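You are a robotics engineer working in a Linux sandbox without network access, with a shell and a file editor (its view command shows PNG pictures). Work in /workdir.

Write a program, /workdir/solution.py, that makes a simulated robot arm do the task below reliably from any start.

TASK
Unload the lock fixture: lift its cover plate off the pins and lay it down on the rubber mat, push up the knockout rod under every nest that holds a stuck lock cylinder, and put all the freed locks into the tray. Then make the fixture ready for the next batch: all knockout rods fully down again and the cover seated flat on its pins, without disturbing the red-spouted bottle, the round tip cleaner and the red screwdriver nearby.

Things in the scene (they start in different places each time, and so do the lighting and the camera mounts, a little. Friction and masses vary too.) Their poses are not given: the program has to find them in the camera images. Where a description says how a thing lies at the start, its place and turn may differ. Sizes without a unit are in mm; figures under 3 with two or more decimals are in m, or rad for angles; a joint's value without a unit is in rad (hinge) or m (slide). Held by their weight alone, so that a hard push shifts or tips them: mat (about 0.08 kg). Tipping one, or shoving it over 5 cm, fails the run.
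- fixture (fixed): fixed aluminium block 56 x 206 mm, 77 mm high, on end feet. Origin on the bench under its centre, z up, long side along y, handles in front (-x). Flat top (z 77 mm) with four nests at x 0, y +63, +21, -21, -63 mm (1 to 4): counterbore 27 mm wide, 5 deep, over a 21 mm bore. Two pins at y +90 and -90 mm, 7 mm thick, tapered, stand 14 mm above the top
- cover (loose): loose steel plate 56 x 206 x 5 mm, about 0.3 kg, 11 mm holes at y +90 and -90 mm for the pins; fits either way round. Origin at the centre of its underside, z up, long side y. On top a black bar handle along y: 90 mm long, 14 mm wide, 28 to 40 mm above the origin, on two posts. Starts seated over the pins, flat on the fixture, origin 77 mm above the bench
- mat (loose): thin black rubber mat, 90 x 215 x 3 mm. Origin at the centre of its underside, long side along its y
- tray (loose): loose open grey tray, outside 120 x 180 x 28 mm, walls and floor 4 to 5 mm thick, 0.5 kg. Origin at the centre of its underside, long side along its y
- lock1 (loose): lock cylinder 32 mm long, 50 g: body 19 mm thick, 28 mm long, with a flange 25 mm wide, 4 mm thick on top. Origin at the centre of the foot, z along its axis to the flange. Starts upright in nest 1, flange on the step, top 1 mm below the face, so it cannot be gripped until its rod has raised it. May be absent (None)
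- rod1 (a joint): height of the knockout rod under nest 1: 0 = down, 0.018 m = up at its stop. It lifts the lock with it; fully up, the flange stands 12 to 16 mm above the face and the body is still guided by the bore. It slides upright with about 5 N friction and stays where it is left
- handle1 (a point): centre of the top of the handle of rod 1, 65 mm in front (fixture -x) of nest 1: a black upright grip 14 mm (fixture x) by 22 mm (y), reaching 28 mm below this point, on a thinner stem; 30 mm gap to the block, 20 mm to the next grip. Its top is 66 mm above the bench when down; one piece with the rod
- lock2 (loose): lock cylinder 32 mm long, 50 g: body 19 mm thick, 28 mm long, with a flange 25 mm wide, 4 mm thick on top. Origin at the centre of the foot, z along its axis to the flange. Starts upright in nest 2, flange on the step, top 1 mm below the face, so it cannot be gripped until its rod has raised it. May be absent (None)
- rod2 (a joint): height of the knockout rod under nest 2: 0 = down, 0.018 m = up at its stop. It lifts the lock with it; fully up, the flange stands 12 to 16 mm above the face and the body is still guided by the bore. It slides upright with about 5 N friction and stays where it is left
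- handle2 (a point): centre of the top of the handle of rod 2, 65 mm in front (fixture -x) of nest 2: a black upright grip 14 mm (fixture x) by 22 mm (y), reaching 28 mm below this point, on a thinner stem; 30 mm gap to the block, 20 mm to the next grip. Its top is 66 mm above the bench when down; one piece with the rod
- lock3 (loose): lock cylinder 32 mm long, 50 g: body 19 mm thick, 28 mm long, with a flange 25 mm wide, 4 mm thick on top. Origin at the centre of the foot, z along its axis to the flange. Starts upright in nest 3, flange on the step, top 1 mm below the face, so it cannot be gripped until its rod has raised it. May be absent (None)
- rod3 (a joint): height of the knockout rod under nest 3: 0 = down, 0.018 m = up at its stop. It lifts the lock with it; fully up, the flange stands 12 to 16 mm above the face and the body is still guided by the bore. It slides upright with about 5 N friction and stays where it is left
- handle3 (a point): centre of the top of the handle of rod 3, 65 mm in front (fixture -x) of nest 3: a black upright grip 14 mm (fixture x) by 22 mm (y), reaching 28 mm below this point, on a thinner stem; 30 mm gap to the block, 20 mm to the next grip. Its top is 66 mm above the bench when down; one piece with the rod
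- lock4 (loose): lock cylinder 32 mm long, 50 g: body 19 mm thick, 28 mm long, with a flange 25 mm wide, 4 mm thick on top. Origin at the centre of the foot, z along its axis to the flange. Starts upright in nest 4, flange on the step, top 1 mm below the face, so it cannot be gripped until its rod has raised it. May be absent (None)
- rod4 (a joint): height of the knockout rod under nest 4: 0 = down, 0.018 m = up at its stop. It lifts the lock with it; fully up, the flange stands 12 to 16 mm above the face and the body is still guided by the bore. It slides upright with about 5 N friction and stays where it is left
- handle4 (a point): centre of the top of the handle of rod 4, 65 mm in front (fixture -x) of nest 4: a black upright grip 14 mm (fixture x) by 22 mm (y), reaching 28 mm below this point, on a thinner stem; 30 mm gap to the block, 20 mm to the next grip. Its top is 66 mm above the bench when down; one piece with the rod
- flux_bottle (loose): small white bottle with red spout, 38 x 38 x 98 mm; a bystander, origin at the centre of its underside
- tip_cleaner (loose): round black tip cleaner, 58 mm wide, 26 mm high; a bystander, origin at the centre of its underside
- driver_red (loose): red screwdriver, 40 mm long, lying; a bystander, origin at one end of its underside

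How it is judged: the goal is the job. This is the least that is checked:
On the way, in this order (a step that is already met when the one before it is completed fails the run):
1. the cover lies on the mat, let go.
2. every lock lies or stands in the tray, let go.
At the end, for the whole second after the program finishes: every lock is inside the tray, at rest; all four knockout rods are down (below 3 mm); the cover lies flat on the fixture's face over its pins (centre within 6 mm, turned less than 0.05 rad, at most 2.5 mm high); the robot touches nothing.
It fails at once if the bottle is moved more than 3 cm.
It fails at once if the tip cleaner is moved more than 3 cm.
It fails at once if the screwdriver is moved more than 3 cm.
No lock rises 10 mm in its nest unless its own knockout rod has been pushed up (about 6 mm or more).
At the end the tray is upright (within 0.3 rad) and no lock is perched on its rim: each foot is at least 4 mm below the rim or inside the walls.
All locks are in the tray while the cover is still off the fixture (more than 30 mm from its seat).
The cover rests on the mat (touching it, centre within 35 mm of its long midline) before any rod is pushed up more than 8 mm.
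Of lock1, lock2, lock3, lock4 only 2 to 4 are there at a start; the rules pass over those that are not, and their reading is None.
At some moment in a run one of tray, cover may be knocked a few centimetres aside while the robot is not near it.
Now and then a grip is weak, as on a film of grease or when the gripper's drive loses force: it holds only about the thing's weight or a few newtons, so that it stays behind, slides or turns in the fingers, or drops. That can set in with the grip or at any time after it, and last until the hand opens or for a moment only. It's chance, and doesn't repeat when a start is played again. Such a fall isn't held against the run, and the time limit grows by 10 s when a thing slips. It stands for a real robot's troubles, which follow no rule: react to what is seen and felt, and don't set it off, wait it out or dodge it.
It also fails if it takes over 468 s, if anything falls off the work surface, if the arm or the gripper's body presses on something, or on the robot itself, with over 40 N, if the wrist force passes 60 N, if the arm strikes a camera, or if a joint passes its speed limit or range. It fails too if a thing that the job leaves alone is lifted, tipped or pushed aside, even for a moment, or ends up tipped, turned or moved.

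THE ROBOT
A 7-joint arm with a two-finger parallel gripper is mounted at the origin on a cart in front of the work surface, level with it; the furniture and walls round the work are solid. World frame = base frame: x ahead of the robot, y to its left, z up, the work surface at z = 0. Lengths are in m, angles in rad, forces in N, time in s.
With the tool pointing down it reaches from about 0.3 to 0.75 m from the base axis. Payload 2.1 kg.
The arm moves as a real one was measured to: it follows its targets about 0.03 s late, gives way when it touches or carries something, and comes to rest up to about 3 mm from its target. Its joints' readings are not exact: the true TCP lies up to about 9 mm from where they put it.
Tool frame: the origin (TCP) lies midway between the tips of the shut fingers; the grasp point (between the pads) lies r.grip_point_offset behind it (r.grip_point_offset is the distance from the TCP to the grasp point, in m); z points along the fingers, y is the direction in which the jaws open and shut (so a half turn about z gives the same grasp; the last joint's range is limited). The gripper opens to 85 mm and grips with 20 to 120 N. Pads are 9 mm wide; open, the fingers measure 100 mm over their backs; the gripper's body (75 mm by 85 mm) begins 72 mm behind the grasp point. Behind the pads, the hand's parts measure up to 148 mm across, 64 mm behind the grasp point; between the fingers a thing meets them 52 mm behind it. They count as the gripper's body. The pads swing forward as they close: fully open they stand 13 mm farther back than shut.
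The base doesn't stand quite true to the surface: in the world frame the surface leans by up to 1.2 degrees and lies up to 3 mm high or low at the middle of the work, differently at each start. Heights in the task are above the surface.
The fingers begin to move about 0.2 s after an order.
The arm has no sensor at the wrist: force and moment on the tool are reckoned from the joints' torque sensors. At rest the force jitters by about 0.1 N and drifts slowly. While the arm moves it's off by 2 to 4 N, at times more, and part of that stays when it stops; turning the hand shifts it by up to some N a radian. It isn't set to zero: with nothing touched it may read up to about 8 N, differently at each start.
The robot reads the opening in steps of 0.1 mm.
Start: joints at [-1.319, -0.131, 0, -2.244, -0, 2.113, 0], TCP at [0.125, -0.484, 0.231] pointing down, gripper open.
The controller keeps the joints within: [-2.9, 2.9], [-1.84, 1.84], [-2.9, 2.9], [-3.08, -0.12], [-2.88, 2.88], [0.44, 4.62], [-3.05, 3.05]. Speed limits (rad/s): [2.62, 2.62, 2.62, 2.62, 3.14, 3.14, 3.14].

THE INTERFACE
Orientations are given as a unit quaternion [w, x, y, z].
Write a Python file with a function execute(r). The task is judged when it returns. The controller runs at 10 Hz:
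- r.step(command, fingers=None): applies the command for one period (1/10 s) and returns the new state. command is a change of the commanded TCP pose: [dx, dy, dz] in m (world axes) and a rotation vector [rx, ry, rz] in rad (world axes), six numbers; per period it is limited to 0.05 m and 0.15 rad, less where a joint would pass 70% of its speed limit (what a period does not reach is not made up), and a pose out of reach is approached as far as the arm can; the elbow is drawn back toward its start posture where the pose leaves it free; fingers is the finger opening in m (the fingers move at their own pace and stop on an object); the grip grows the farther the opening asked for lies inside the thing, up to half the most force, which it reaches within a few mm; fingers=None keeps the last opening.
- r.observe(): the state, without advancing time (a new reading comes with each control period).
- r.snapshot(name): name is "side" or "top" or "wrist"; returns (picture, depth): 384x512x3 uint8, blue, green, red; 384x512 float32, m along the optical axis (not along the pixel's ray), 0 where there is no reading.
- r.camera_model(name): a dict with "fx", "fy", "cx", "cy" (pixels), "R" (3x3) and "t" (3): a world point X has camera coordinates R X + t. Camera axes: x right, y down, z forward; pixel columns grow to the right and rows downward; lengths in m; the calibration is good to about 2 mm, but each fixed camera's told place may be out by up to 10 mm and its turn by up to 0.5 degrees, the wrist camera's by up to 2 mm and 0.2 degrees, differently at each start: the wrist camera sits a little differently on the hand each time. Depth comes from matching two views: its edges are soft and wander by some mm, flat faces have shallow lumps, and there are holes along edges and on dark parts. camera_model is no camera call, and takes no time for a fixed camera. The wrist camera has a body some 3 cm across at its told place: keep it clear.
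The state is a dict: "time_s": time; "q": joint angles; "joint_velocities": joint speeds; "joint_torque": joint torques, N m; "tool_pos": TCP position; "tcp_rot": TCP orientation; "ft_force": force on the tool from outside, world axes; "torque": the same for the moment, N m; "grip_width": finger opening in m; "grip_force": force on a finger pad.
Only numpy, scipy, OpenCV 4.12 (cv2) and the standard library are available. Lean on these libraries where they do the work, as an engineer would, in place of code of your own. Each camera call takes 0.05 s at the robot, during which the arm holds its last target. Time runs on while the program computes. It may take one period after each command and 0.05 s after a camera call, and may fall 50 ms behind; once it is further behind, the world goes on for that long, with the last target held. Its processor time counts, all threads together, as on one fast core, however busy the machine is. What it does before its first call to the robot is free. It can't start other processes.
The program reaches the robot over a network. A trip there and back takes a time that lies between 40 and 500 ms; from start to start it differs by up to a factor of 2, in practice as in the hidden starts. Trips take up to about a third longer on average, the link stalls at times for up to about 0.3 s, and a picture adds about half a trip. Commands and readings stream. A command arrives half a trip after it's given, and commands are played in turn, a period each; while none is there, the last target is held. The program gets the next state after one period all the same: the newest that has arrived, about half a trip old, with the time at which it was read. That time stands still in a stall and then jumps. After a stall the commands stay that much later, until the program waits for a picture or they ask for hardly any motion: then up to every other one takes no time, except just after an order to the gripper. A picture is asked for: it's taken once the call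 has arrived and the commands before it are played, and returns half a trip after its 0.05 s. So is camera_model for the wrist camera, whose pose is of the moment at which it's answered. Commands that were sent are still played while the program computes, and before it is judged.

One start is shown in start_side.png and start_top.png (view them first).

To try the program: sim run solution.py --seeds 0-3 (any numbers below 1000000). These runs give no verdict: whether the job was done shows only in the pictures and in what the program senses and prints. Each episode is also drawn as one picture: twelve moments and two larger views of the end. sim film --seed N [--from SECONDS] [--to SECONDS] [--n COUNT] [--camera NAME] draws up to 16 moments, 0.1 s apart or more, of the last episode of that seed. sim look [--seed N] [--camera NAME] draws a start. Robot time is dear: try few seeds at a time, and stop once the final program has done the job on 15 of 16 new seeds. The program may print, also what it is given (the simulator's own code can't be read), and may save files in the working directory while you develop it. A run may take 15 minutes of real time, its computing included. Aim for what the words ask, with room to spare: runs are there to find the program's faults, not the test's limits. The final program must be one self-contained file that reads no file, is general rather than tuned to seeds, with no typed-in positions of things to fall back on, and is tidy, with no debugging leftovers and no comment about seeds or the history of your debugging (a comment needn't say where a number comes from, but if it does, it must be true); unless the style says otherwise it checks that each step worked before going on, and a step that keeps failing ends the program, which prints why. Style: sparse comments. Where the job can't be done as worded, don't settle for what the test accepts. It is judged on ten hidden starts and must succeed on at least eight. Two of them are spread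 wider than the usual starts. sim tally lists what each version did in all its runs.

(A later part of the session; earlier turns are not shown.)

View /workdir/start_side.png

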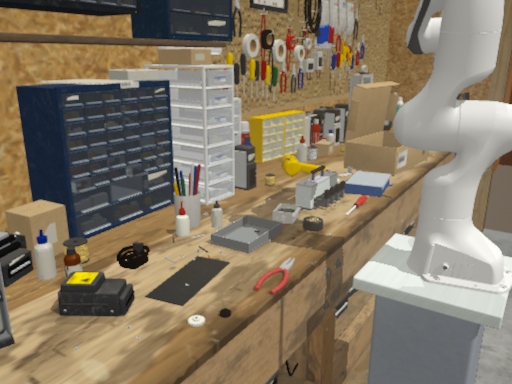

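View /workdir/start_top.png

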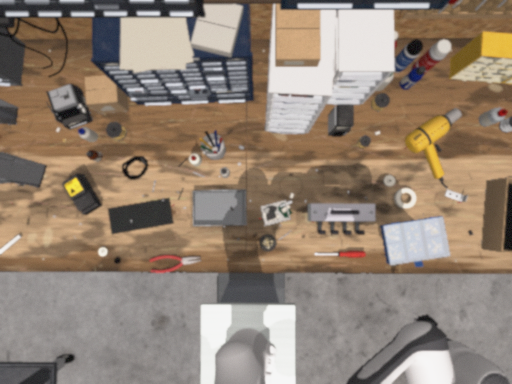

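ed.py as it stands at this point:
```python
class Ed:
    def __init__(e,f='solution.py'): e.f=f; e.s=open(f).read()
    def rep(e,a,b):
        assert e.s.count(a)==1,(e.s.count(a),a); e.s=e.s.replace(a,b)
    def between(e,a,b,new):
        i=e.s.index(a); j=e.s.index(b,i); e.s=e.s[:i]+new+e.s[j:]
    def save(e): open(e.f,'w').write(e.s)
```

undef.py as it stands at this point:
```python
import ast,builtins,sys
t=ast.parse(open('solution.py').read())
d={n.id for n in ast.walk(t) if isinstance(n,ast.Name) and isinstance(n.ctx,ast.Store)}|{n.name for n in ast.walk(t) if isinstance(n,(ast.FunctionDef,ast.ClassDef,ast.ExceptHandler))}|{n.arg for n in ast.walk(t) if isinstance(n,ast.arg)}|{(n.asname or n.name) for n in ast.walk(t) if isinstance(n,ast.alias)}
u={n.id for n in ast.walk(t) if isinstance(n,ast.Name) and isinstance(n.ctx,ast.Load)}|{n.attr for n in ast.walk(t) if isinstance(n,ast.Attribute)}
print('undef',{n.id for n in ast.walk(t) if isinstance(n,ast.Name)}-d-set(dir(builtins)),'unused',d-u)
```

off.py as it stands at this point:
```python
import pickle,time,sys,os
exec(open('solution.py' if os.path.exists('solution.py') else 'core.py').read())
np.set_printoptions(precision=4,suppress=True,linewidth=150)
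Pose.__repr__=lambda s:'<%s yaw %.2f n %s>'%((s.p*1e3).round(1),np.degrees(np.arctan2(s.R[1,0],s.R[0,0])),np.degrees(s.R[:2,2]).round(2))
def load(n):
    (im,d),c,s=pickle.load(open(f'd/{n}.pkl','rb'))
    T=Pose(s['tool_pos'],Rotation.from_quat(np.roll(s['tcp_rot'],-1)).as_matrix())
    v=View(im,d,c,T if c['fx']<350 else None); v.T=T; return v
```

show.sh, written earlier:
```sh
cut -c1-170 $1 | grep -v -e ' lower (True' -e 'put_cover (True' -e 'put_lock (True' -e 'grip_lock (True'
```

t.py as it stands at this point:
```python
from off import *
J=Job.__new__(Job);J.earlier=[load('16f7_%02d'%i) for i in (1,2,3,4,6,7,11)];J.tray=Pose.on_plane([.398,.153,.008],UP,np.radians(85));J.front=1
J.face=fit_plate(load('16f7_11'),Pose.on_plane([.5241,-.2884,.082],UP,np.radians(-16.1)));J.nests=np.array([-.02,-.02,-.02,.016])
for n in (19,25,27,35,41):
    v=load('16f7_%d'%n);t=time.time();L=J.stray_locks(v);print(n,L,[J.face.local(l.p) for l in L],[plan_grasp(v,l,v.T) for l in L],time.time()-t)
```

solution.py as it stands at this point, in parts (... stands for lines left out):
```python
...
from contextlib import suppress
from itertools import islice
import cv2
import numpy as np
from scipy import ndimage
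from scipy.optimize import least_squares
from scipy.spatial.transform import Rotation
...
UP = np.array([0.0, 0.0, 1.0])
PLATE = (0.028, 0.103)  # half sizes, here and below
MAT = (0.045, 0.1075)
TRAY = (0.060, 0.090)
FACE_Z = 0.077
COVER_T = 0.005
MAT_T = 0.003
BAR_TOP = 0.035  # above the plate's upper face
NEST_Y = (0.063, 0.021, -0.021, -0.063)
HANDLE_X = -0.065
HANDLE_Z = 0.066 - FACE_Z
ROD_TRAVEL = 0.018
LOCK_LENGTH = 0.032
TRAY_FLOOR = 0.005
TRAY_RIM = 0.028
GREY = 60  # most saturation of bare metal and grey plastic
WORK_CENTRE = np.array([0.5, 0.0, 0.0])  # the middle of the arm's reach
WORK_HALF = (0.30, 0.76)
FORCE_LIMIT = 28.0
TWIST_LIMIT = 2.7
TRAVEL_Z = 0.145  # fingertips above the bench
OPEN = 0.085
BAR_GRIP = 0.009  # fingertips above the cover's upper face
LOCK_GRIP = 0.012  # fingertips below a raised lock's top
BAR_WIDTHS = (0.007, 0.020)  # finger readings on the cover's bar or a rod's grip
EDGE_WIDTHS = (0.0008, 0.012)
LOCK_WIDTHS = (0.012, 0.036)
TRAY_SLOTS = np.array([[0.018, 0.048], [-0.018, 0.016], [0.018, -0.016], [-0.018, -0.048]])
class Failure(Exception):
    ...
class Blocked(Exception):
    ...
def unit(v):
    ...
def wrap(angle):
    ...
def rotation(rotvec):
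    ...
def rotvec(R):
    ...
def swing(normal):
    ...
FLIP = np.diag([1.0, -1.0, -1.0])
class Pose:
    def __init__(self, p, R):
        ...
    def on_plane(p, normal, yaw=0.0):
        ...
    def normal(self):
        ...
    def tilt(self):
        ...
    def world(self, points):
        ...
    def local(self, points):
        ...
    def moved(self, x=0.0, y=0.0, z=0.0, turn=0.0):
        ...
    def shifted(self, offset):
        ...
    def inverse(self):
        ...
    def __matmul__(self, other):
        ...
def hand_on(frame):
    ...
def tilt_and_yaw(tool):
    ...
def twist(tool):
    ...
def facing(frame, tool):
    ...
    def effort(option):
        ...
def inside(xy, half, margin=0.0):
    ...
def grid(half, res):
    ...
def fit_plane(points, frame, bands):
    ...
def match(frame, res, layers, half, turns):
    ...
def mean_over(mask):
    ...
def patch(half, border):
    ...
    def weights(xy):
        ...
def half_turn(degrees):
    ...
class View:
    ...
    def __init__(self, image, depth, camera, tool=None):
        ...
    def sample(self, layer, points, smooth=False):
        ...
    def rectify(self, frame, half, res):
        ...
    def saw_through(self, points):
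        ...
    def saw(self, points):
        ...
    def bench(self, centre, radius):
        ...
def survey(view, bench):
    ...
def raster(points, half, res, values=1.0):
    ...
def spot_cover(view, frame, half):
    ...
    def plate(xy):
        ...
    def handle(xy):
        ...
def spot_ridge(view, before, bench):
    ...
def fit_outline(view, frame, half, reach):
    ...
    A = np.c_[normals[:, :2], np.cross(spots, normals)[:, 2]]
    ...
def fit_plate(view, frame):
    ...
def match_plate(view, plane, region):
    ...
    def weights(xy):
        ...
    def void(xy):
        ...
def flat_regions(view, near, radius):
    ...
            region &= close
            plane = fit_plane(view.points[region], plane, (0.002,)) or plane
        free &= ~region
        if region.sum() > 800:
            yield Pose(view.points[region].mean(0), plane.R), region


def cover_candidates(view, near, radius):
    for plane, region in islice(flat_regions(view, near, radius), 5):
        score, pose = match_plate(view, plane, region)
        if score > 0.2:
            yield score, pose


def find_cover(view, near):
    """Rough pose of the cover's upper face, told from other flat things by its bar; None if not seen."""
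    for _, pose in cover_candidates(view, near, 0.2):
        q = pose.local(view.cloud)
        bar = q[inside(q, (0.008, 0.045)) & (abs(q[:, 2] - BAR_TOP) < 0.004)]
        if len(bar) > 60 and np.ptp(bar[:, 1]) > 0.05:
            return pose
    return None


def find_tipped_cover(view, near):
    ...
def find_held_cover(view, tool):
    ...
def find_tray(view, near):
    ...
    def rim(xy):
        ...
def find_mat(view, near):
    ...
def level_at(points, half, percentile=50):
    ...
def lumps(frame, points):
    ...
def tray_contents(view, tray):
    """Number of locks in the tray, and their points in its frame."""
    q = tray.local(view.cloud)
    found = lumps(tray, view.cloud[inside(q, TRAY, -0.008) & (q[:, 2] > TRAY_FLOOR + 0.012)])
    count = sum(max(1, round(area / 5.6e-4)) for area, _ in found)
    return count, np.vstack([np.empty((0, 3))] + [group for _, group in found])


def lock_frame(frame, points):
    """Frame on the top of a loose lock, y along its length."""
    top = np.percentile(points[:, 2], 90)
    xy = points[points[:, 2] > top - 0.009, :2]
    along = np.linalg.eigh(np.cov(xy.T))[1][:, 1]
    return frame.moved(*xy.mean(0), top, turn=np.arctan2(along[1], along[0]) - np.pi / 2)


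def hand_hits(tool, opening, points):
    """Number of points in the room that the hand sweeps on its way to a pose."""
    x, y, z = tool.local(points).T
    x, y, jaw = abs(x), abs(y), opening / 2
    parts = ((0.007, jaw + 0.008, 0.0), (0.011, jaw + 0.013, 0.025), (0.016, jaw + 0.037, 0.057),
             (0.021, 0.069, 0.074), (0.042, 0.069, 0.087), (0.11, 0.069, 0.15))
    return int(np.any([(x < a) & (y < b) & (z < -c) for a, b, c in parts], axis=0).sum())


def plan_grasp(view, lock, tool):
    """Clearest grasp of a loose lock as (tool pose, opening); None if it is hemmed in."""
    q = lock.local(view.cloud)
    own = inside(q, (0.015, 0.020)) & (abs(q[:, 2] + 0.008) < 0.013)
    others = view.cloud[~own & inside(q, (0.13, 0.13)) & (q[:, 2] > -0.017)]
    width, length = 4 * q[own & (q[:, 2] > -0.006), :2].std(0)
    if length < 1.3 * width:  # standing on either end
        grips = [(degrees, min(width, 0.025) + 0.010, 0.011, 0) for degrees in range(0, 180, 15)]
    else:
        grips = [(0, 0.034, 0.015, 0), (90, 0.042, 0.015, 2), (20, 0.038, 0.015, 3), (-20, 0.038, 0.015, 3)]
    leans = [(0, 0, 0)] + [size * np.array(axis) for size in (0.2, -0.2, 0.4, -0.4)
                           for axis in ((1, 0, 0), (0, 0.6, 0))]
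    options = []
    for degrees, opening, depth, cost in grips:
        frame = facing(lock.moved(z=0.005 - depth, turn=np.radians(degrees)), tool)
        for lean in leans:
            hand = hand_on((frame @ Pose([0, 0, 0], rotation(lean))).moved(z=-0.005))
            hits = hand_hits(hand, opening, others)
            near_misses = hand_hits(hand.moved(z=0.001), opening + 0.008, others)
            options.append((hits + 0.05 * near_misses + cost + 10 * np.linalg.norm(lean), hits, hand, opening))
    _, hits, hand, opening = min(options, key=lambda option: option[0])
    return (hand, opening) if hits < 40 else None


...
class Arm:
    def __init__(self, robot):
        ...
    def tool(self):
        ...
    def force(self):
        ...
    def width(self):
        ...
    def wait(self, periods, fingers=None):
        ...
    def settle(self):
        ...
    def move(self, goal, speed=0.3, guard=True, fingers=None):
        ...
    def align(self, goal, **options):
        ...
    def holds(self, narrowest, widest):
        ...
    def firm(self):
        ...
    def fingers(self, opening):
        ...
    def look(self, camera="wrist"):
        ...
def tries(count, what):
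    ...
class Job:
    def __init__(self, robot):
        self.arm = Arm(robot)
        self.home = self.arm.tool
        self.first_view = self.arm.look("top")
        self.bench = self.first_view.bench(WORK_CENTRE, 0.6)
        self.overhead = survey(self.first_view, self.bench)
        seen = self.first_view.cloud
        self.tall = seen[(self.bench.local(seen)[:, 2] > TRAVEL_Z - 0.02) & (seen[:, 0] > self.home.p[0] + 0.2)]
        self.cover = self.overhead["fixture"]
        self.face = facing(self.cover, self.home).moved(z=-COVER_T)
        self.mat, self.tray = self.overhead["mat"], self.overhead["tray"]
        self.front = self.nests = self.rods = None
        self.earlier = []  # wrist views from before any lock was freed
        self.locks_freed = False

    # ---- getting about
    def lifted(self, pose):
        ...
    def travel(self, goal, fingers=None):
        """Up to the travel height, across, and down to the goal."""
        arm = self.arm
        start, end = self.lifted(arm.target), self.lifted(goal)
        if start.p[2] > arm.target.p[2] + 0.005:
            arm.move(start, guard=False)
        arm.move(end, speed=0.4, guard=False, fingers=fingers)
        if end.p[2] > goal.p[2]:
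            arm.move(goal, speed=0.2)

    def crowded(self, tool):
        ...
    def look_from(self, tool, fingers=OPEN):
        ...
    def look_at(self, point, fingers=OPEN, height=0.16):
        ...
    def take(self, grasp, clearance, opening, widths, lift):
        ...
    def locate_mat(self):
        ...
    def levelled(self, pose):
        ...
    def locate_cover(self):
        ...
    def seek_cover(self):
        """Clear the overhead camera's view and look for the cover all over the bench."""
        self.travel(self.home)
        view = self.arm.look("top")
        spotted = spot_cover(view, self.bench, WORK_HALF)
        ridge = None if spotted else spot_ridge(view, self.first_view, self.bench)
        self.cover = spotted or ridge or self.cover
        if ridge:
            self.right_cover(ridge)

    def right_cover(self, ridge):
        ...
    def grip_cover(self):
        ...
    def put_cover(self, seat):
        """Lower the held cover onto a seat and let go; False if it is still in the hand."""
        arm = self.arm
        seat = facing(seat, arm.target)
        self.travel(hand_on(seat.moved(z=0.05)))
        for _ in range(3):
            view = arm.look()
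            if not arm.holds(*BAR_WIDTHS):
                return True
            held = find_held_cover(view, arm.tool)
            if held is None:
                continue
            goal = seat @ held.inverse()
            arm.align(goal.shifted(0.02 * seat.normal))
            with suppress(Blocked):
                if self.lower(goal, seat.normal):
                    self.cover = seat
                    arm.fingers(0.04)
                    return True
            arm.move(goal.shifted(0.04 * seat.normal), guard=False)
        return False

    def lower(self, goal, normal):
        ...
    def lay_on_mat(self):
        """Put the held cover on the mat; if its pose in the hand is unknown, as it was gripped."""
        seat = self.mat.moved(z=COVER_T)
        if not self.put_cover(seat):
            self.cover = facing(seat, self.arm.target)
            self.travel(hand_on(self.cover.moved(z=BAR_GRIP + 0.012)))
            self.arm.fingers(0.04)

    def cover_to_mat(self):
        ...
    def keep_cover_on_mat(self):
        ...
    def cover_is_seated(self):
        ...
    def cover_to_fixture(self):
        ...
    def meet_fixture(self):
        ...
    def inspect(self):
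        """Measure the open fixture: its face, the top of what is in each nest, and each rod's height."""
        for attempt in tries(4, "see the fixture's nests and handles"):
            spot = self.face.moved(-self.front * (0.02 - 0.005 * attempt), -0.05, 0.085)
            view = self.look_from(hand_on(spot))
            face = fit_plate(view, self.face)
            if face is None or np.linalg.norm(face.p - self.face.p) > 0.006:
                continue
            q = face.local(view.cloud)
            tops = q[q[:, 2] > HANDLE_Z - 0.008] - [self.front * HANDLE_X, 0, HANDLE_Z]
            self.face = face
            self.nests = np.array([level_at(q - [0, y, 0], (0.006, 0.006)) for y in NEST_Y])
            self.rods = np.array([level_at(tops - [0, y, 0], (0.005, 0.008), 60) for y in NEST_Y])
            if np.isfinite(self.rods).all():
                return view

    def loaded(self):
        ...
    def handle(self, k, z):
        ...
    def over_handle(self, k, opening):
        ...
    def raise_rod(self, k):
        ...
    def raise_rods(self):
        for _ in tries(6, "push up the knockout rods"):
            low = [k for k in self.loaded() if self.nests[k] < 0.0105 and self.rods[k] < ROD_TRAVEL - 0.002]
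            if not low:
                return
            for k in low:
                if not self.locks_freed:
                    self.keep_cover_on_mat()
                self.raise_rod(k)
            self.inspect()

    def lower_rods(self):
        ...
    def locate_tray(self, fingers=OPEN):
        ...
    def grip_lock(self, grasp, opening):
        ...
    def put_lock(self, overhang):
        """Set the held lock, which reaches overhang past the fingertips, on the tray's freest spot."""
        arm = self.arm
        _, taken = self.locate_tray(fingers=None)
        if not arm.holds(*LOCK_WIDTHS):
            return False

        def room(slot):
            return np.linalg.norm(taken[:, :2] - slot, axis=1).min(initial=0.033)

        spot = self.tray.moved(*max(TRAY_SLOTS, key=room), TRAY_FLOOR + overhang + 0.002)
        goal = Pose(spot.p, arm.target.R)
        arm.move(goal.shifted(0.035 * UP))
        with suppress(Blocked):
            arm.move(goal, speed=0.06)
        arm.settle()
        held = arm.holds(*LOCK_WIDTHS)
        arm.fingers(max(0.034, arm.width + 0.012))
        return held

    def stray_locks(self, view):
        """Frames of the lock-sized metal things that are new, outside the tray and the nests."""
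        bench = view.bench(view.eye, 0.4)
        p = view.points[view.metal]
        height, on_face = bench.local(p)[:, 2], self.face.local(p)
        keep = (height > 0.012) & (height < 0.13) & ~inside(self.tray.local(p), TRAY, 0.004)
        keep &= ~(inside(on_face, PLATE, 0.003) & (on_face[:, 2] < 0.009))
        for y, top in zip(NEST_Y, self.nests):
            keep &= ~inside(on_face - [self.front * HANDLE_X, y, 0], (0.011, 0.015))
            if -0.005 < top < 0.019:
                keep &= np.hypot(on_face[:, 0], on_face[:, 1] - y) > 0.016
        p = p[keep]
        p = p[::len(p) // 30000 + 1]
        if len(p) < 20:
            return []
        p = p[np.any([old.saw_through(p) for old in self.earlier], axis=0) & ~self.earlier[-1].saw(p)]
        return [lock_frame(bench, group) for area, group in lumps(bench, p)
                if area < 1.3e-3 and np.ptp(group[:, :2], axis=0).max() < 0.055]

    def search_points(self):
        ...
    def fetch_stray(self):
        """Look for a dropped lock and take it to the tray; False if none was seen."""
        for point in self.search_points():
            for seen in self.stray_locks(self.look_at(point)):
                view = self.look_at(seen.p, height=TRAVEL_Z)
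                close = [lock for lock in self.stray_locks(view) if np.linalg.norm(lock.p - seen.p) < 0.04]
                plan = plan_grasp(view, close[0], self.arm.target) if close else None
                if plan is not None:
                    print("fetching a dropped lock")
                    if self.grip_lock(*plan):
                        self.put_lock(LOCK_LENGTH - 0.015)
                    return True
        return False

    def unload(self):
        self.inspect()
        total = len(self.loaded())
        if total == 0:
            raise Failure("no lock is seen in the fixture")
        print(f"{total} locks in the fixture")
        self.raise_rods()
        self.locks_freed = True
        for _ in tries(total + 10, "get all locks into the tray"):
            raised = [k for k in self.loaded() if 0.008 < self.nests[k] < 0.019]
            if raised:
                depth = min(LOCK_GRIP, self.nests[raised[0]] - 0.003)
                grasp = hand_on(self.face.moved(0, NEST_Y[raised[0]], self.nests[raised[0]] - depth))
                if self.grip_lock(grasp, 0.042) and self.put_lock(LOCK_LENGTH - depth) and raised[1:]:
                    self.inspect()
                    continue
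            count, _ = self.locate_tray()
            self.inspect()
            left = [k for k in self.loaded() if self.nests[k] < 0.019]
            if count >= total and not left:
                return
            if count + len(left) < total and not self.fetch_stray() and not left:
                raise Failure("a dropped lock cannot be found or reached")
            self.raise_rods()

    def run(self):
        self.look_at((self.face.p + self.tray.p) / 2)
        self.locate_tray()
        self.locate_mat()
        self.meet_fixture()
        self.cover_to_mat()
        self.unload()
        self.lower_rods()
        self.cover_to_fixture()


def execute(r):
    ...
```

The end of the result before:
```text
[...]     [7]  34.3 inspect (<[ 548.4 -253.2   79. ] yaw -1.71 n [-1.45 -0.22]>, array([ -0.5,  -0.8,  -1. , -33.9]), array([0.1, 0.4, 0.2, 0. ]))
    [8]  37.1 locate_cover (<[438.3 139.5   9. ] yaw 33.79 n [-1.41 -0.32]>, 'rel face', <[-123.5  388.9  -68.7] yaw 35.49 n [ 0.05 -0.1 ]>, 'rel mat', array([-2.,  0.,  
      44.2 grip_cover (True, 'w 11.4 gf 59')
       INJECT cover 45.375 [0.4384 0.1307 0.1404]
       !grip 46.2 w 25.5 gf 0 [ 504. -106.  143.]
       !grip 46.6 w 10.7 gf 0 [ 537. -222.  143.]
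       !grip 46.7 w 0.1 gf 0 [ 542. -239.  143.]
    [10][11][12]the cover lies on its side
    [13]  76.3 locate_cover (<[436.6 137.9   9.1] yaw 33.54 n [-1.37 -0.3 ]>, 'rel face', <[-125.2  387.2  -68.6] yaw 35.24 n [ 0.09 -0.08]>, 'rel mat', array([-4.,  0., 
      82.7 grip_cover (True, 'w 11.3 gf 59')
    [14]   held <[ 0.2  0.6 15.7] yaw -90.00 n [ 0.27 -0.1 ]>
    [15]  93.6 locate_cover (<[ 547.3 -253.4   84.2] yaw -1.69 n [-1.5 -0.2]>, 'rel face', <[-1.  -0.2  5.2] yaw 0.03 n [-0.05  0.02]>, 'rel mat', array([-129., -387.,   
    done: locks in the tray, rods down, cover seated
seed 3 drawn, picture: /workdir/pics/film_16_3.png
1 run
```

```bash
cd /workdir; python3 - <<'E'
from ed import Ed
e=Ed()
e.between("def lock_frame","def hand_hits",'''def loose_lock(frame, points):
    """Frame on the top of a loose lock, y along its length, and its diameter if it stands on end."""
    top = np.percentile(points[:, 2], 90)
    xy = points[points[:, 2] > top - 0.009, :2]
    spreads, axes = np.linalg.eigh(np.cov(xy.T))
    width, length = 4 * np.sqrt(spreads)
    pose = frame.moved(*xy.mean(0), top, turn=np.arctan2(axes[1, 1], axes[0, 1]) - np.pi / 2)
    return pose, min(width, 0.025) if length < 1.3 * width else None


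''')
e.rep("def plan_grasp(view, lock, tool)","def plan_grasp(view, lock, diameter, tool)")
e.between("    width, length = 4 * q[own","    else:\n        grips",'''    if diameter:
        grips = [(degrees, diameter + 0.010, 0.011, 0) for degrees in range(0, 180, 15)]
''')
e.rep("lock_frame(bench, group)","loose_lock(bench, group)")
e.rep('"""Frames of the lock-sized','"""The lock-sized')
e.rep("for seen in self.stray_locks","for seen, _ in self.stray_locks")
e.rep("if np.linalg.norm(lock.p - seen.p) < 0.04]","if np.linalg.norm(lock[0].p - seen.p) < 0.04]")
e.rep("plan_grasp(view, close[0], self","plan_grasp(view, *close[0], self")
e.rep("LOCK_LENGTH - 0.015)","LOCK_LENGTH - LOCK_GRIP)")
e.rep("        seat = facing(seat, arm.target)\n        self.travel(hand_on(seat.moved(z=0.05)))","        self.travel(hand_on(seat.moved(z=0.05)))")
e.rep('''        seat = self.mat.moved(z=COVER_T)
        if not self.put_cover(seat):
            self.cover = facing(seat, self.arm.target)
            self.travel(hand_on(self.cover.moved(z=BAR_GRIP + 0.012)))''','''        seat = facing(self.mat.moved(z=COVER_T), self.arm.target)
        if not self.put_cover(seat):
            self.cover = seat
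            self.travel(hand_on(seat.moved(z=BAR_GRIP + 0.012)))''')
e.rep('''        arm.move(end, speed=0.4, guard=False, fingers=fingers)
''','''        if abs(tilt_and_yaw(end)[1] - tilt_and_yaw(start)[1]) > 1.5 and np.linalg.norm(end.p - start.p) > 0.25:
            middle = (start.p + end.p) / 2  # a large turn is made near the base, away from the furniture
            middle[:2] = 0.43 * unit(middle[:2])
            arm.move(Pose(middle, end.R), speed=0.4, guard=False, fingers=fingers)
        arm.move(end, speed=0.4, guard=False, fingers=fingers)
''')
e.rep('''        self.bench = self.first_view.bench(WORK_CENTRE, 0.6)
''','''        self.bench = self.overhead_bench = self.first_view.bench(WORK_CENTRE, 0.6)
''')
e.rep("spot_cover(view, self.bench, WORK_HALF)","spot_cover(view, self.overhead_bench, WORK_HALF)")
e.rep("self.first_view, self.bench)\n        self.cover = spotted","self.first_view, self.overhead_bench)\n        self.cover = spotted")
e.rep('''        self.look_at((self.face.p + self.tray.p) / 2)
''','''        between = (self.face.p + self.tray.p) / 2
        self.bench = self.look_at(between).bench(between, 0.4)
''')
e.rep("if self.nests[k] < 0.0105 and self.rods[k] < ROD_TRAVEL - 0.002]","if self.nests[k] < 0.0125 and self.rods[k] < ROD_TRAVEL - 0.003]")
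e.rep('''            face = fit_plate(view, self.face)
            if face is None or np.linalg.norm(face.p - self.face.p) > 0.006:
                continue
''','''            face = fit_plate(view, self.face)
            if face is None or np.linalg.norm(face.p - self.face.p) > 0.004:
                for _, rough in cover_candidates(view, self.face.p, 0.14):
                    if abs(self.bench.local(rough.p)[2] - FACE_Z) < 0.008:
                        self.face = facing(rough, self.arm.target)
                        break
                continue
''')
e.s=e.s.replace("cover_candidates","plate_candidates")
e.rep('''        held = arm.holds(*LOCK_WIDTHS)
''','''        held = arm.holds(*LOCK_WIDTHS)
        self.placed += held
''')
e.rep("        self.locks_freed = False\n","        self.locks_freed = False\n        self.placed = 0\n")
e.rep('''and not left:
                raise Failure("a dropped lock cannot be found or reached")
''','''and not left:
                if self.placed >= total:  # all were set down in the tray and none is outside: they lie in a heap
                    return
                raise Failure("a dropped lock cannot be found or reached")
''')
e.save()
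E
python3 undef.py
sed -i 's/\[J.face.local(l.p) for l in L\],\[plan_grasp(v,l,v.T)/[plan_grasp(v,*l,v.T)/' t.py; python3 t.py
cat solution.py dbg.py > probe.py; cat >> probe.py <<'E'
def execute(r): Arm(r).look('top')
E
sim run probe.py --seeds 100-119 | grep TAG | awk '{print $2}' > tags.txt
cat > t2.py <<'E'
from off import *
import off
m0=off.match;sc=[]
def m(*a):
    o=m0(*a);sc.append(round(o[0],2));return o
off.match=m;T=[]
for t in open('tags.txt').read().split():
    v=load(t+'_00');sc.clear();S=survey(v,v.bench(WORK_CENTRE,.6));print(t,sc,[(p.p[:2]*1e3).round() for p in S.values()],S['fixture'])
    im=v.image.copy();c=v.camera
    for p,h in zip(S.values(),(PLATE,MAT,TRAY)):
        q=p.world([[a*h[0],b*h[1],0] for a,b in((1,1),(1,-1),(-1,-1),(-1,1))])@c['R'].T+c['t']
        cv2.polylines(im,[np.int32(q[:,:2]/q[:,2:]*c['fx']+[c['cx'],c['cy']])],True,(0,255,0))
    T.append(im[110:290,40:470])
cv2.imwrite('m.png',np.vstack([np.hstack(T[i:i+4]) for i in range(0,20,4)]))
E
python3 t2.py
```

View /workdir/m.png

```text
undef set() unused {None, '__matmul__', 'execute', '__init__', '_'}
19 [(<[ 496.  -175.8   27.9] yaw 25.85 n [-0.2  -0.55]>, None)] [(<[ 496.5 -176.5   13. ] yaw -64.23 n [ 5.16 -9.71]>, 0.034)] 0.11485624313354492
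25 [(<[ 506.9 -193.2   38.3] yaw -44.84 n [-0.21 -0.55]>, np.float64(0.017260156948790906))] [(<[ 506.6 -194.3   27.4] yaw -14.85 n [ -3.29 -12.63]>, np.float64(0.027260156948790908))] 0.25388026237487793
27 [(<[ 507.1 -192.8   38.5] yaw 108.69 n [-0.21 -0.56]>, np.float64(0.016781013956103465))] [(<[ 507.8 -194.6   27.8] yaw -71.47 n [  7.34 -20.62]>, np.float64(0.026781013956103467))] 0.23147034645080566
35 [(<[426.   34.6  29.5] yaw -16.42 n [-0.16 -0.64]>, None)] [(<[426.1  34.8  14.5] yaw -106.42 n [0.16 0.64]>, 0.034)] 0.10010600090026855
41 [(<[ 504.9 -196.7   38.2] yaw 99.13 n [-0.21 -0.57]>, np.float64(0.01782614430976931))] [(<[ 505.3 -198.5   27.5] yaw -81.00 n [  3.74 -21.51]>, np.float64(0.02782614430976931))] 0.20697832107543945
c6a1 [0.87, 0.75, 0.79] [array([ 617., -235.]), array([508.,  64.]), array([440., 284.])] <[ 617.1 -235.5   83. ] yaw -18.00 n [0.8  0.36]>
3620 [0.9, 0.9, 0.73] [array([ 630., -195.]), array([488.,  92.]), array([420., 336.])] <[ 630.1 -195.1   77. ] yaw -1.99 n [-1.3   0.63]>
0493 [0.88, 0.9, 0.61] [array([ 648., -265.]), array([440., 348.]), array([416., 104.])] <[ 647.7 -265.2   72.5] yaw -10.00 n [-0.23 -0.86]>
eb66 [0.86, 0.88, 0.66] [array([ 603., -273.]), array([428., 108.]), array([456., 356.])] <[ 603.  -272.8   73.3] yaw 2.00 n [-0.68 -0.54]>
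0859 [0.91, 0.89, 0.65] [array([ 621., -125.]), array([436.,  88.]), array([444., 292.])] <[ 621.2 -124.8   74.4] yaw -14.00 n [ 0.86 -0.59]>
a5ad [0.89, 0.9, 0.74] [array([620., -92.]), array([516., 144.]), array([444., 404.])] <[620.4 -92.4  85.4] yaw -6.00 n [ 0.28 -0.32]>
5a28 [0.91, 0.88, 0.72] [array([ 543., -285.]), array([476., 328.]), array([440.,  96.])] <[ 543.  -285.1   77.5] yaw -6.00 n [-0.75 -0.78]>
8e75 [0.93, 0.9, 0.69] [array([ 588., -283.]), array([488., 124.]), array([440., 352.])] <[ 588.5 -283.    84. ] yaw 2.00 n [0.33 0.69]>
f721 [0.88, 0.91, 0.71] [array([ 631., -176.]), array([420., 352.]), array([436., 104.])] <[ 630.9 -176.4   86.2] yaw -6.00 n [-0.74 -0.3 ]>
12a0 [0.86, 0.91, 0.71] [array([ 648., -194.]), array([456., 344.]), array([440.,  76.])] <[ 647.6 -193.7   89.8] yaw -9.99 n [-0.28  1.56]>
63f4 [0.86, 0.91, 0.64] [array([ 575., -296.]), array([396., 344.]), array([488., 140.])] <[ 575.  -296.2   76.5] yaw -6.00 n [-0.67 -0.12]>
23df [0.88, 0.88, 0.85] [array([ 556., -255.]), array([480., 324.]), array([448.,  56.])] <[ 556.4 -255.1   80.5] yaw -2.00 n [0.25 0.61]>
287f [0.85, 0.9, 0.71] [array([ 626., -116.]), array([484., 144.]), array([420., 384.])] <[ 626.4 -115.6   86.5] yaw -14.00 n [-1.09  0.27]>
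995d [0.87, 0.89, 0.68] [array([ 644., -201.]), array([516., 108.]), array([452., 304.])] <[ 644.1 -200.7   82.7] yaw -2.00 n [ 0.07 -0.51]>
37b3 [0.9, 0.89, 0.74] [array([ 591., -271.]), array([404.,  68.]), array([452., 328.])] <[ 591.4 -270.7   92.7] yaw 2.00 n [-0.42  0.86]>
0962 [0.87, 0.75, 0.74] [array([ 604., -187.]), array([440.,  84.]), array([420., 396.])] <[ 604.4 -187.2   87.4] yaw 2.00 n [0.26 0.58]>
f660 [0.89, 0.89, 0.77] [array([ 628., -152.]), array([456., 128.]), array([420., 364.])] <[ 627.9 -152.4   79.6] yaw -10.00 n [-0.05 -0.29]>
7048 [0.9, 0.78, 0.61] [array([ 577., -297.]), array([420., 100.]), array([496., 304.])] <[ 576.5 -297.3   79.5] yaw -10.00 n [ 0.38 -0.94]>
bfea [0.91, 0.89, 0.7] [array([ 564., -245.]), array([512., 140.]), array([432., 396.])] <[ 563.9 -244.8   79.1] yaw -10.00 n [-0.1  -0.54]>
2d64 [0.89, 0.89, 0.65] [array([ 640., -161.]), array([452., 112.]), array([424., 380.])] <[ 639.9 -160.9   87.3] yaw -14.00 n [-0.1  -0.66]>
```

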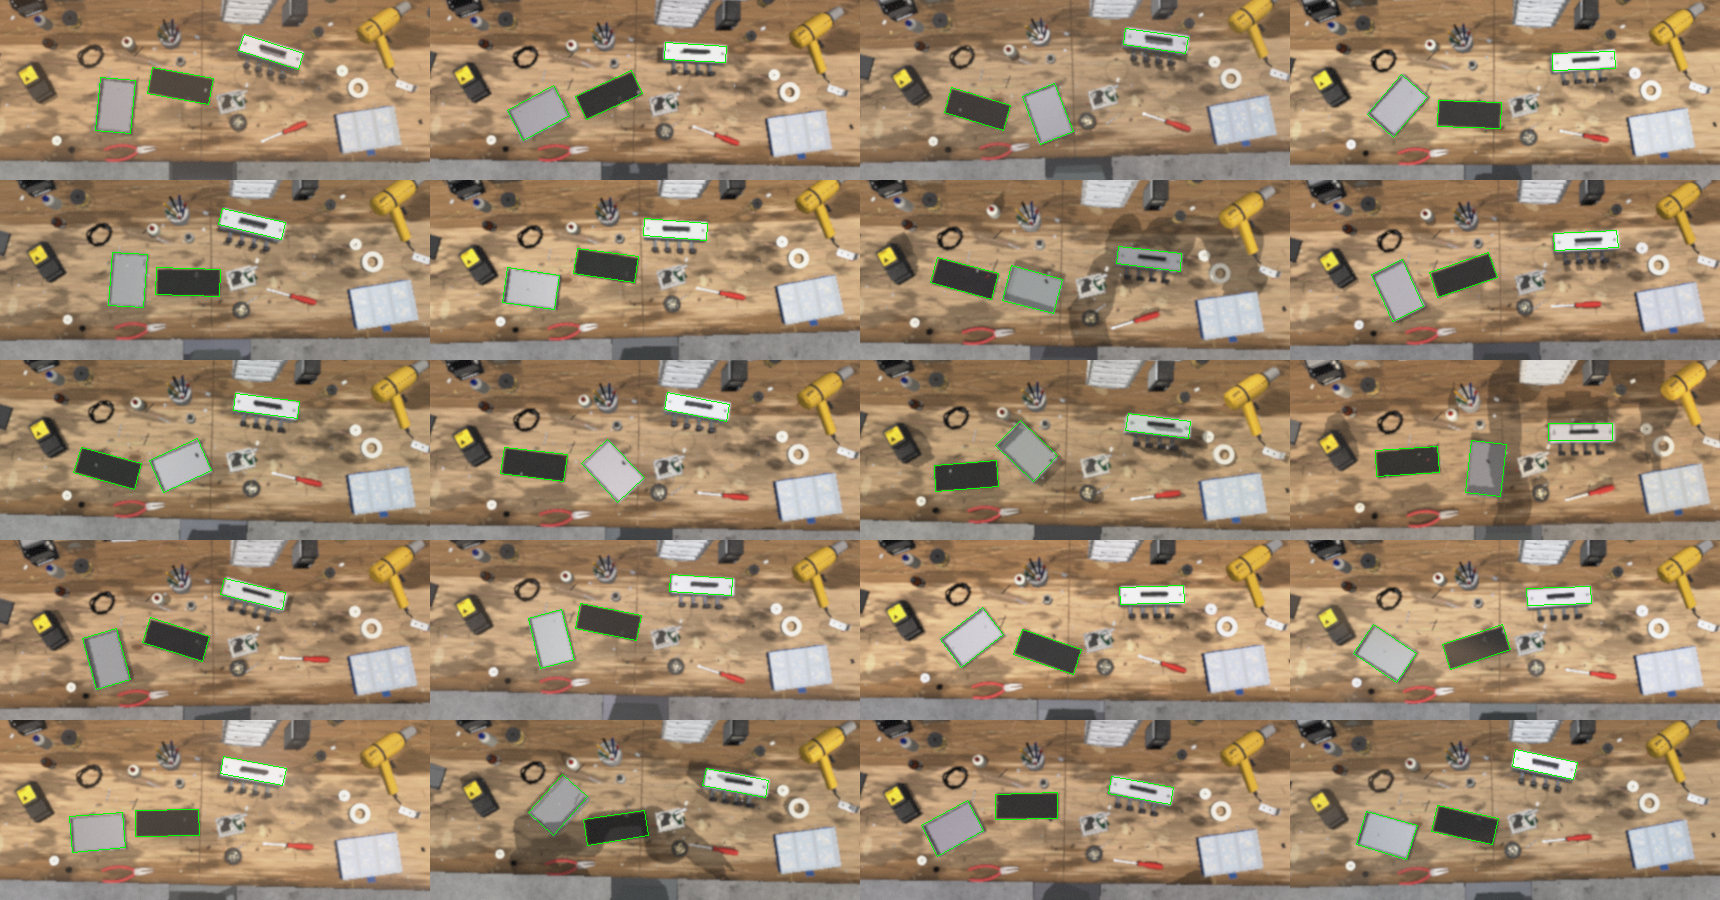

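```bash
cd /workdir; cat solution.py dbg.py > dev.py; sim run dev.py --seeds 109,115,117,105 > log1.txt || cat log1.txt; sh show.sh log1.txt | grep -v inspect
cat > t3.py <<'E'
from off import *
import off
m0=off.match;sc=[]
def m(frame,res,layers,half,turns):
    o=m0(frame,res,layers,half,turns)
    far=~inside(o[1].local(frame.world(grid(WORK_HALF,res))),half,0)
    sc.append((round(o[0],2),round(m0(frame,res,[(l*far,w) for l,w in layers],half,turns[::3])[0],2)));return o
off.match=m
for t in open('tags.txt').read().split():
    v=load(t+'_00');sc.clear();survey(v,v.bench(WORK_CENTRE,.6));print(t,sc)
E
python3 t3.py
```

```text
seed 109: ran (164.99 s, 9.41 s of it while the program computed)
  peaks (forces smoothed over 0.04 s; joint_speed as a share of its limit): {'wrist_N': 17.55, 'joint_speed': 0.47}
  printed:
    TAG 12a0
    [0][1][2]   8.1 locate_tray (<[447.4  95.4   3.7] yaw -46.00 n [-0.93  1.02]>, 0)
    [3]  11.0 locate_mat <[464.2 361.9   3. ] yaw -4.99 n [-0.89  0.77]>
    [4]  14.6 locate_cover (<[ 661.4 -174.9   94.5] yaw -8.26 n [-0.95  0.85]>, 'rel face', <[10.4 20.7 10.1] yaw 1.72 n [-0.54 -0.82]>, 'rel mat', array([ 245., -519.,  
    the grip did not hold
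      21.3 grip_cover (False, 'w 40.0 gf 0')
    [5]  23.3 locate_cover (<[ 661.4 -174.7   94.5] yaw -8.54 n [-1.08  0.96]>, 'rel face', <[-0.   0.2  5. ] yaw -0.29 n [-0.14  0.09]>, 'rel mat', array([ 245., -518., 
      28.9 grip_cover (True, 'w 11.4 gf 60')
       !grip 29.1 w 13.1 gf 19 [ 660. -174.  137.]
       !grip 29.2 w 9.9 gf 0 [ 660. -174.  137.]
       !grip 29.3 w 0.0 gf 0 [ 661. -174.  139.]
    [7]  37.7 locate_cover (<[ 661.7 -174.3   94.3] yaw -8.22 n [-1.09  0.89]>, 'rel face', <[0.2 0.7 4.8] yaw 0.04 n [-0.14  0.01]>, 'rel mat', array([ 245., -518.,   81
      43.4 grip_cover (True, 'w 11.4 gf 60')
    [8]   held <[ 0.3 -1.3  9.4] yaw -90.03 n [0.02 0.11]>
    [9]  56.8 locate_cover (<[463.7 361.2   8.4] yaw -4.90 n [-0.78  0.59]>, 'rel face', <[-274.2  503.1  -69.8] yaw 3.36 n [ 0.21 -0.23]>, 'rel mat', array([-0., -1.,  5
    2 locks in the fixture
    [14]  90.3 locate_tray (<[447.5  95.4   4. ] yaw -46.00 n [-0.96  0.93]>, 0)
    [16] 107.1 locate_tray (<[447.5  95.3   3.9] yaw -46.00 n [-0.96  0.92]>, 1)
    [17] 113.6 locate_tray (<[447.5  95.3   4. ] yaw -46.00 n [-0.96  0.91]>, 2)
    [20] 132.4 locate_cover (<[463.8 361.1   8.1] yaw -4.96 n [-0.81  0.69]>, 'rel face', <[-274.9  502.6  -68.7] yaw 3.39 n [ 0.25 -0.24]>, 'rel mat', array([-0., -1.,  
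       !grip 138.4 w 12.3 gf 38 [464. 362.  38.]
    the grip did not hold
     142.2 grip_cover (False, 'w 40.0 gf 0')
    [21] 144.5 locate_cover (<[464.3 360.6   8.4] yaw -4.98 n [-0.85  0.6 ]>, 'rel face', <[-274.3  502.1  -68.5] yaw 3.37 n [ 0.23 -0.34]>, 'rel mat', array([ 0., -1.,  
     150.3 grip_cover (True, 'w 11.3 gf 60')
    [22]   held <[-0.5 -1.5 10.2] yaw -89.87 n [0.05 0.23]>
    [23] 163.2 locate_cover (<[ 661.3 -174.4   94.4] yaw -8.30 n [-1.06  0.95]>, 'rel face', <[-0.   0.3  5. ] yaw 0.05 n [-0.04 -0.03]>, 'rel mat', array([ 245., -518., 
    done: locks in the tray, rods down, cover seated
seed 115: ran (162.69 s, 9.38 s of it while the program computed)
  peaks (forces smoothed over 0.04 s; joint_speed as a share of its limit): {'wrist_N': 18.83, 'joint_speed': 0.37}
  printed:
    TAG 0962
    [0][1][2]   9.2 locate_tray (<[424.9 400.3   1.7] yaw -32.00 n [ 0.21 -0.07]>, 0)
    [3]  12.2 locate_mat <[446.1  91.4   5.7] yaw 17.00 n [0.13 0.11]>
    [4]  15.0 locate_cover (<[ 613.8 -181.5   85.8] yaw 4.50 n [0.06 0.1 ]>, 'rel face', <[9.6 5.3 3.5] yaw 2.50 n [-0.22 -0.47]>, 'rel mat', array([  80., -310.,   80.])
      21.6 grip_cover (True, 'w 11.4 gf 60')
    [5]   held <[ 0.9  0.6 10.3] yaw -89.99 n [0.02 0.11]>
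    [6]  34.4 locate_cover (<[444.4  91.2  10.5] yaw 16.87 n [0.22 0.15]>, 'rel face', <[-147.4  285.3  -70. ] yaw 12.38 n [0.17 0.03]>, 'rel mat', array([-2.,  0.,  5.])
    3 locks in the fixture
    [12][13]  76.3 locate_tray (<[392.1 447.6   2.1] yaw -31.00 n [ 0.28 -0.18]>, 0)
    [15]  95.6 locate_tray (<[393.8 446.5   2. ] yaw -31.00 n [ 0.26 -0.15]>, 1)
    [17] 113.8 locate_tray (<[393.8 446.5   2. ] yaw -32.00 n [ 0.25 -0.15]>, 2)
    [18] 120.2 locate_tray (<[392.1 447.5   2.1] yaw -31.00 n [ 0.32 -0.24]>, 3)
    [21] 142.5 locate_cover (<[444.4  91.3  10.4] yaw 16.94 n [0.25 0.18]>, 'rel face', <[-147.5  286.   -70. ] yaw 12.51 n [0.21 0.03]>, 'rel mat', array([-2.,  0.,  5.]
     149.3 grip_cover (True, 'w 11.4 gf 59')
    [22]   held <[ 0.7  0.5 11. ] yaw -89.91 n [0.19 0.11]>
    [23] 160.9 locate_cover (<[ 612.9 -181.8   85.9] yaw 4.53 n [0.12 0.18]>, 'rel face', <[-0.6  0.5  5. ] yaw 0.11 n [0.09 0.04]>, 'rel mat', array([  79., -310.,   80.
    done: locks in the tray, rods down, cover seated
seed 117: ran (195.6 s, 9.64 s of it while the program computed)
  peaks (forces smoothed over 0.04 s; joint_speed as a share of its limit): {'wrist_N': 19.18, 'joint_speed': 0.37}
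  printed:
    TAG 7048
    [0][1][2]   9.0 locate_tray (<[497.5 296.6   8.2] yaw 49.00 n [-0.33 -0.91]>, 0)
    [3]  11.8 locate_mat <[428.3  94.    7.7] yaw 9.00 n [-0.4  -0.86]>
    [4]  14.9 locate_cover (<[ 590.6 -302.3   82.6] yaw -7.52 n [-0.47 -0.78]>, 'rel face', <[14.7 -2.4  8.3] yaw 2.49 n [-0.86  0.01]>, 'rel mat', array([  99., -416.,  
      20.5 grip_cover (True, 'w 11.4 gf 61')
    [5]   held <[-0.3  0.4  9.8] yaw -90.04 n [-0.02  0.11]>
    [6]  33.4 locate_cover (<[427.4  92.8  12.6] yaw 9.00 n [-0.33 -0.9 ]>, 'rel face', <[-213.9  369.3  -69.1] yaw 16.52 n [ 0.15 -0.1 ]>, 'rel mat', array([-1., -1.,  5
    4 locks in the fixture
    [13][14]  83.1 locate_tray (<[505.1 340.1   9.2] yaw 42.99 n [-0.36 -1.07]>, 0)
    [16] 102.4 locate_tray (<[505.1 340.1   9.2] yaw 42.99 n [-0.35 -1.08]>, 1)
    [18] 122.2 locate_tray (<[505.1 340.1   9.2] yaw 42.99 n [-0.35 -1.08]>, 2)
    [20] 141.5 locate_tray (<[505.1 340.1   9.2] yaw 42.99 n [-0.35 -1.08]>, 3)
    [21] 148.1 locate_tray (<[505.1 340.2   9.2] yaw 42.99 n [-0.33 -1.11]>, 4)
    [24] 174.4 locate_cover (<[427.1  93.1  12.4] yaw 9.09 n [-0.43 -0.86]>, 'rel face', <[-213.6  370.2  -69.3] yaw 16.53 n [ 0.05 -0.08]>, 'rel mat', array([-1., -1.,  
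     181.1 grip_cover (True, 'w 11.5 gf 59')
    [25]   held <[-0.9  0.5 10.3] yaw -89.94 n [ 0.23 -0.06]>
    [26] 193.7 locate_cover (<[ 589.9 -302.5   82.6] yaw -7.45 n [-0.42 -0.79]>, 'rel face', <[-0.5 -0.   5. ] yaw -0.02 n [ 0.05 -0.01]>, 'rel mat', array([  98., -416.,
    done: locks in the tray, rods down, cover seated
seed 105: ran (119.62 s, 8.68 s of it while the program computed)
  peaks (forces smoothed over 0.04 s; joint_speed as a share of its limit): {'wrist_N': 18.56, 'joint_speed': 0.34}
  printed:
    TAG a5ad
    [0][1][2]   8.6 locate_tray (<[434.7 390.    7.9] yaw -8.00 n [ 0.3  -0.17]>, 0)
    [3]  11.4 locate_mat <[508.  132.   10.3] yaw -9.00 n [ 0.18 -0.05]>
    [4]  13.7 locate_cover (<[ 618.8 -101.6   89.4] yaw -3.38 n [ 0.13 -0.02]>, 'rel face', <[-0.6 -9.2  9. ] yaw 2.62 n [-0.18  0.28]>, 'rel mat', array([ 146., -213.,  
      18.8 grip_cover (True, 'w 11.3 gf 60')
    [5]   held <[-0.4 -1.2  9.7] yaw -89.92 n [-0.01 -0.05]>
    [6]  30.2 locate_cover (<[506.7 132.1  15.2] yaw -8.85 n [ 0.18 -0.06]>, 'rel face', <[-125.6  226.7  -69.5] yaw -5.47 n [ 0.05 -0.04]>, 'rel mat', array([-1., -0.,  
    2 locks in the fixture
    [11][12]  62.1 locate_tray (<[390.6 410.4   8.5] yaw -8.00 n [ 0.38 -0.25]>, 0)
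    [14]  78.3 locate_tray (<[390.3 408.4   8.4] yaw -8.00 n [ 0.34 -0.21]>, 1)
    [15]  84.6 locate_tray (<[390.6 410.4   8.4] yaw -8.00 n [ 0.36 -0.29]>, 2)
    [18] 101.6 locate_cover (<[506.5 132.1  15.1] yaw -8.93 n [ 0.25 -0.06]>, 'rel face', <[-125.8  226.3  -69.5] yaw -5.50 n [ 0.13 -0.07]>, 'rel mat', array([-2., -0., 
     107.4 grip_cover (True, 'w 11.3 gf 60')
    [19]   held <[-0.4 -1.2  9.8] yaw -90.08 n [ 0.05 -0.02]>
    [20] 117.8 locate_cover (<[ 618.  -101.1   89.4] yaw -3.35 n [0.11 0.  ]>, 'rel face', <[-0.8  0.2  5. ] yaw 0.08 n [-0.02 -0.02]>, 'rel mat', array([ 145., -213.,   
    done: locks in the tray, rods down, cover seated
seed 105 drawn, picture: /workdir/pics/film_40_105.png
seed 109 drawn, picture: /workdir/pics/film_40_109.png
seed 115 drawn, picture: /workdir/pics/film_40_115.png
seed 117 drawn, picture: /workdir/pics/film_40_117.png
4 run
c6a1 [(0.87, 0.29), (0.75, 0.09), (0.79, 0.24)]
3620 [(0.9, 0.25), (0.9, 0.12), (0.73, 0.29)]
0493 [(0.88, 0.26), (0.9, 0.12), (0.61, 0.28)]
eb66 [(0.86, 0.28), (0.88, 0.12), (0.66, 0.25)]
0859 [(0.91, 0.42), (0.89, 0.11), (0.65, 0.29)]
a5ad [(0.89, 0.26), (0.9, 0.13), (0.74, 0.27)]
5a28 [(0.91, 0.3), (0.88, 0.22), (0.72, 0.3)]
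8e75 [(0.93, 0.34), (0.9, 0.13), (0.69, 0.32)]
f721 [(0.88, 0.28), (0.91, 0.12), (0.71, 0.3)]
12a0 [(0.86, 0.36), (0.91, 0.12), (0.71, 0.31)]
63f4 [(0.86, 0.47), (0.91, 0.24), (0.64, 0.28)]
23df [(0.88, 0.26), (0.88, 0.27), (0.85, 0.24)]
287f [(0.85, 0.28), (0.9, 0.12), (0.71, 0.31)]
995d [(0.87, 0.25), (0.89, 0.12), (0.68, 0.27)]
37b3 [(0.9, 0.39), (0.89, 0.12), (0.74, 0.27)]
0962 [(0.87, 0.33), (0.75, 0.11), (0.74, 0.31)]
f660 [(0.89, 0.28), (0.89, 0.11), (0.77, 0.31)]
7048 [(0.9, 0.33), (0.78, 0.29), (0.61, 0.29)]
bfea [(0.91, 0.3), (0.89, 0.15), (0.7, 0.3)]
2d64 [(0.89, 0.33), (0.89, 0.13), (0.65, 0.28)]
```

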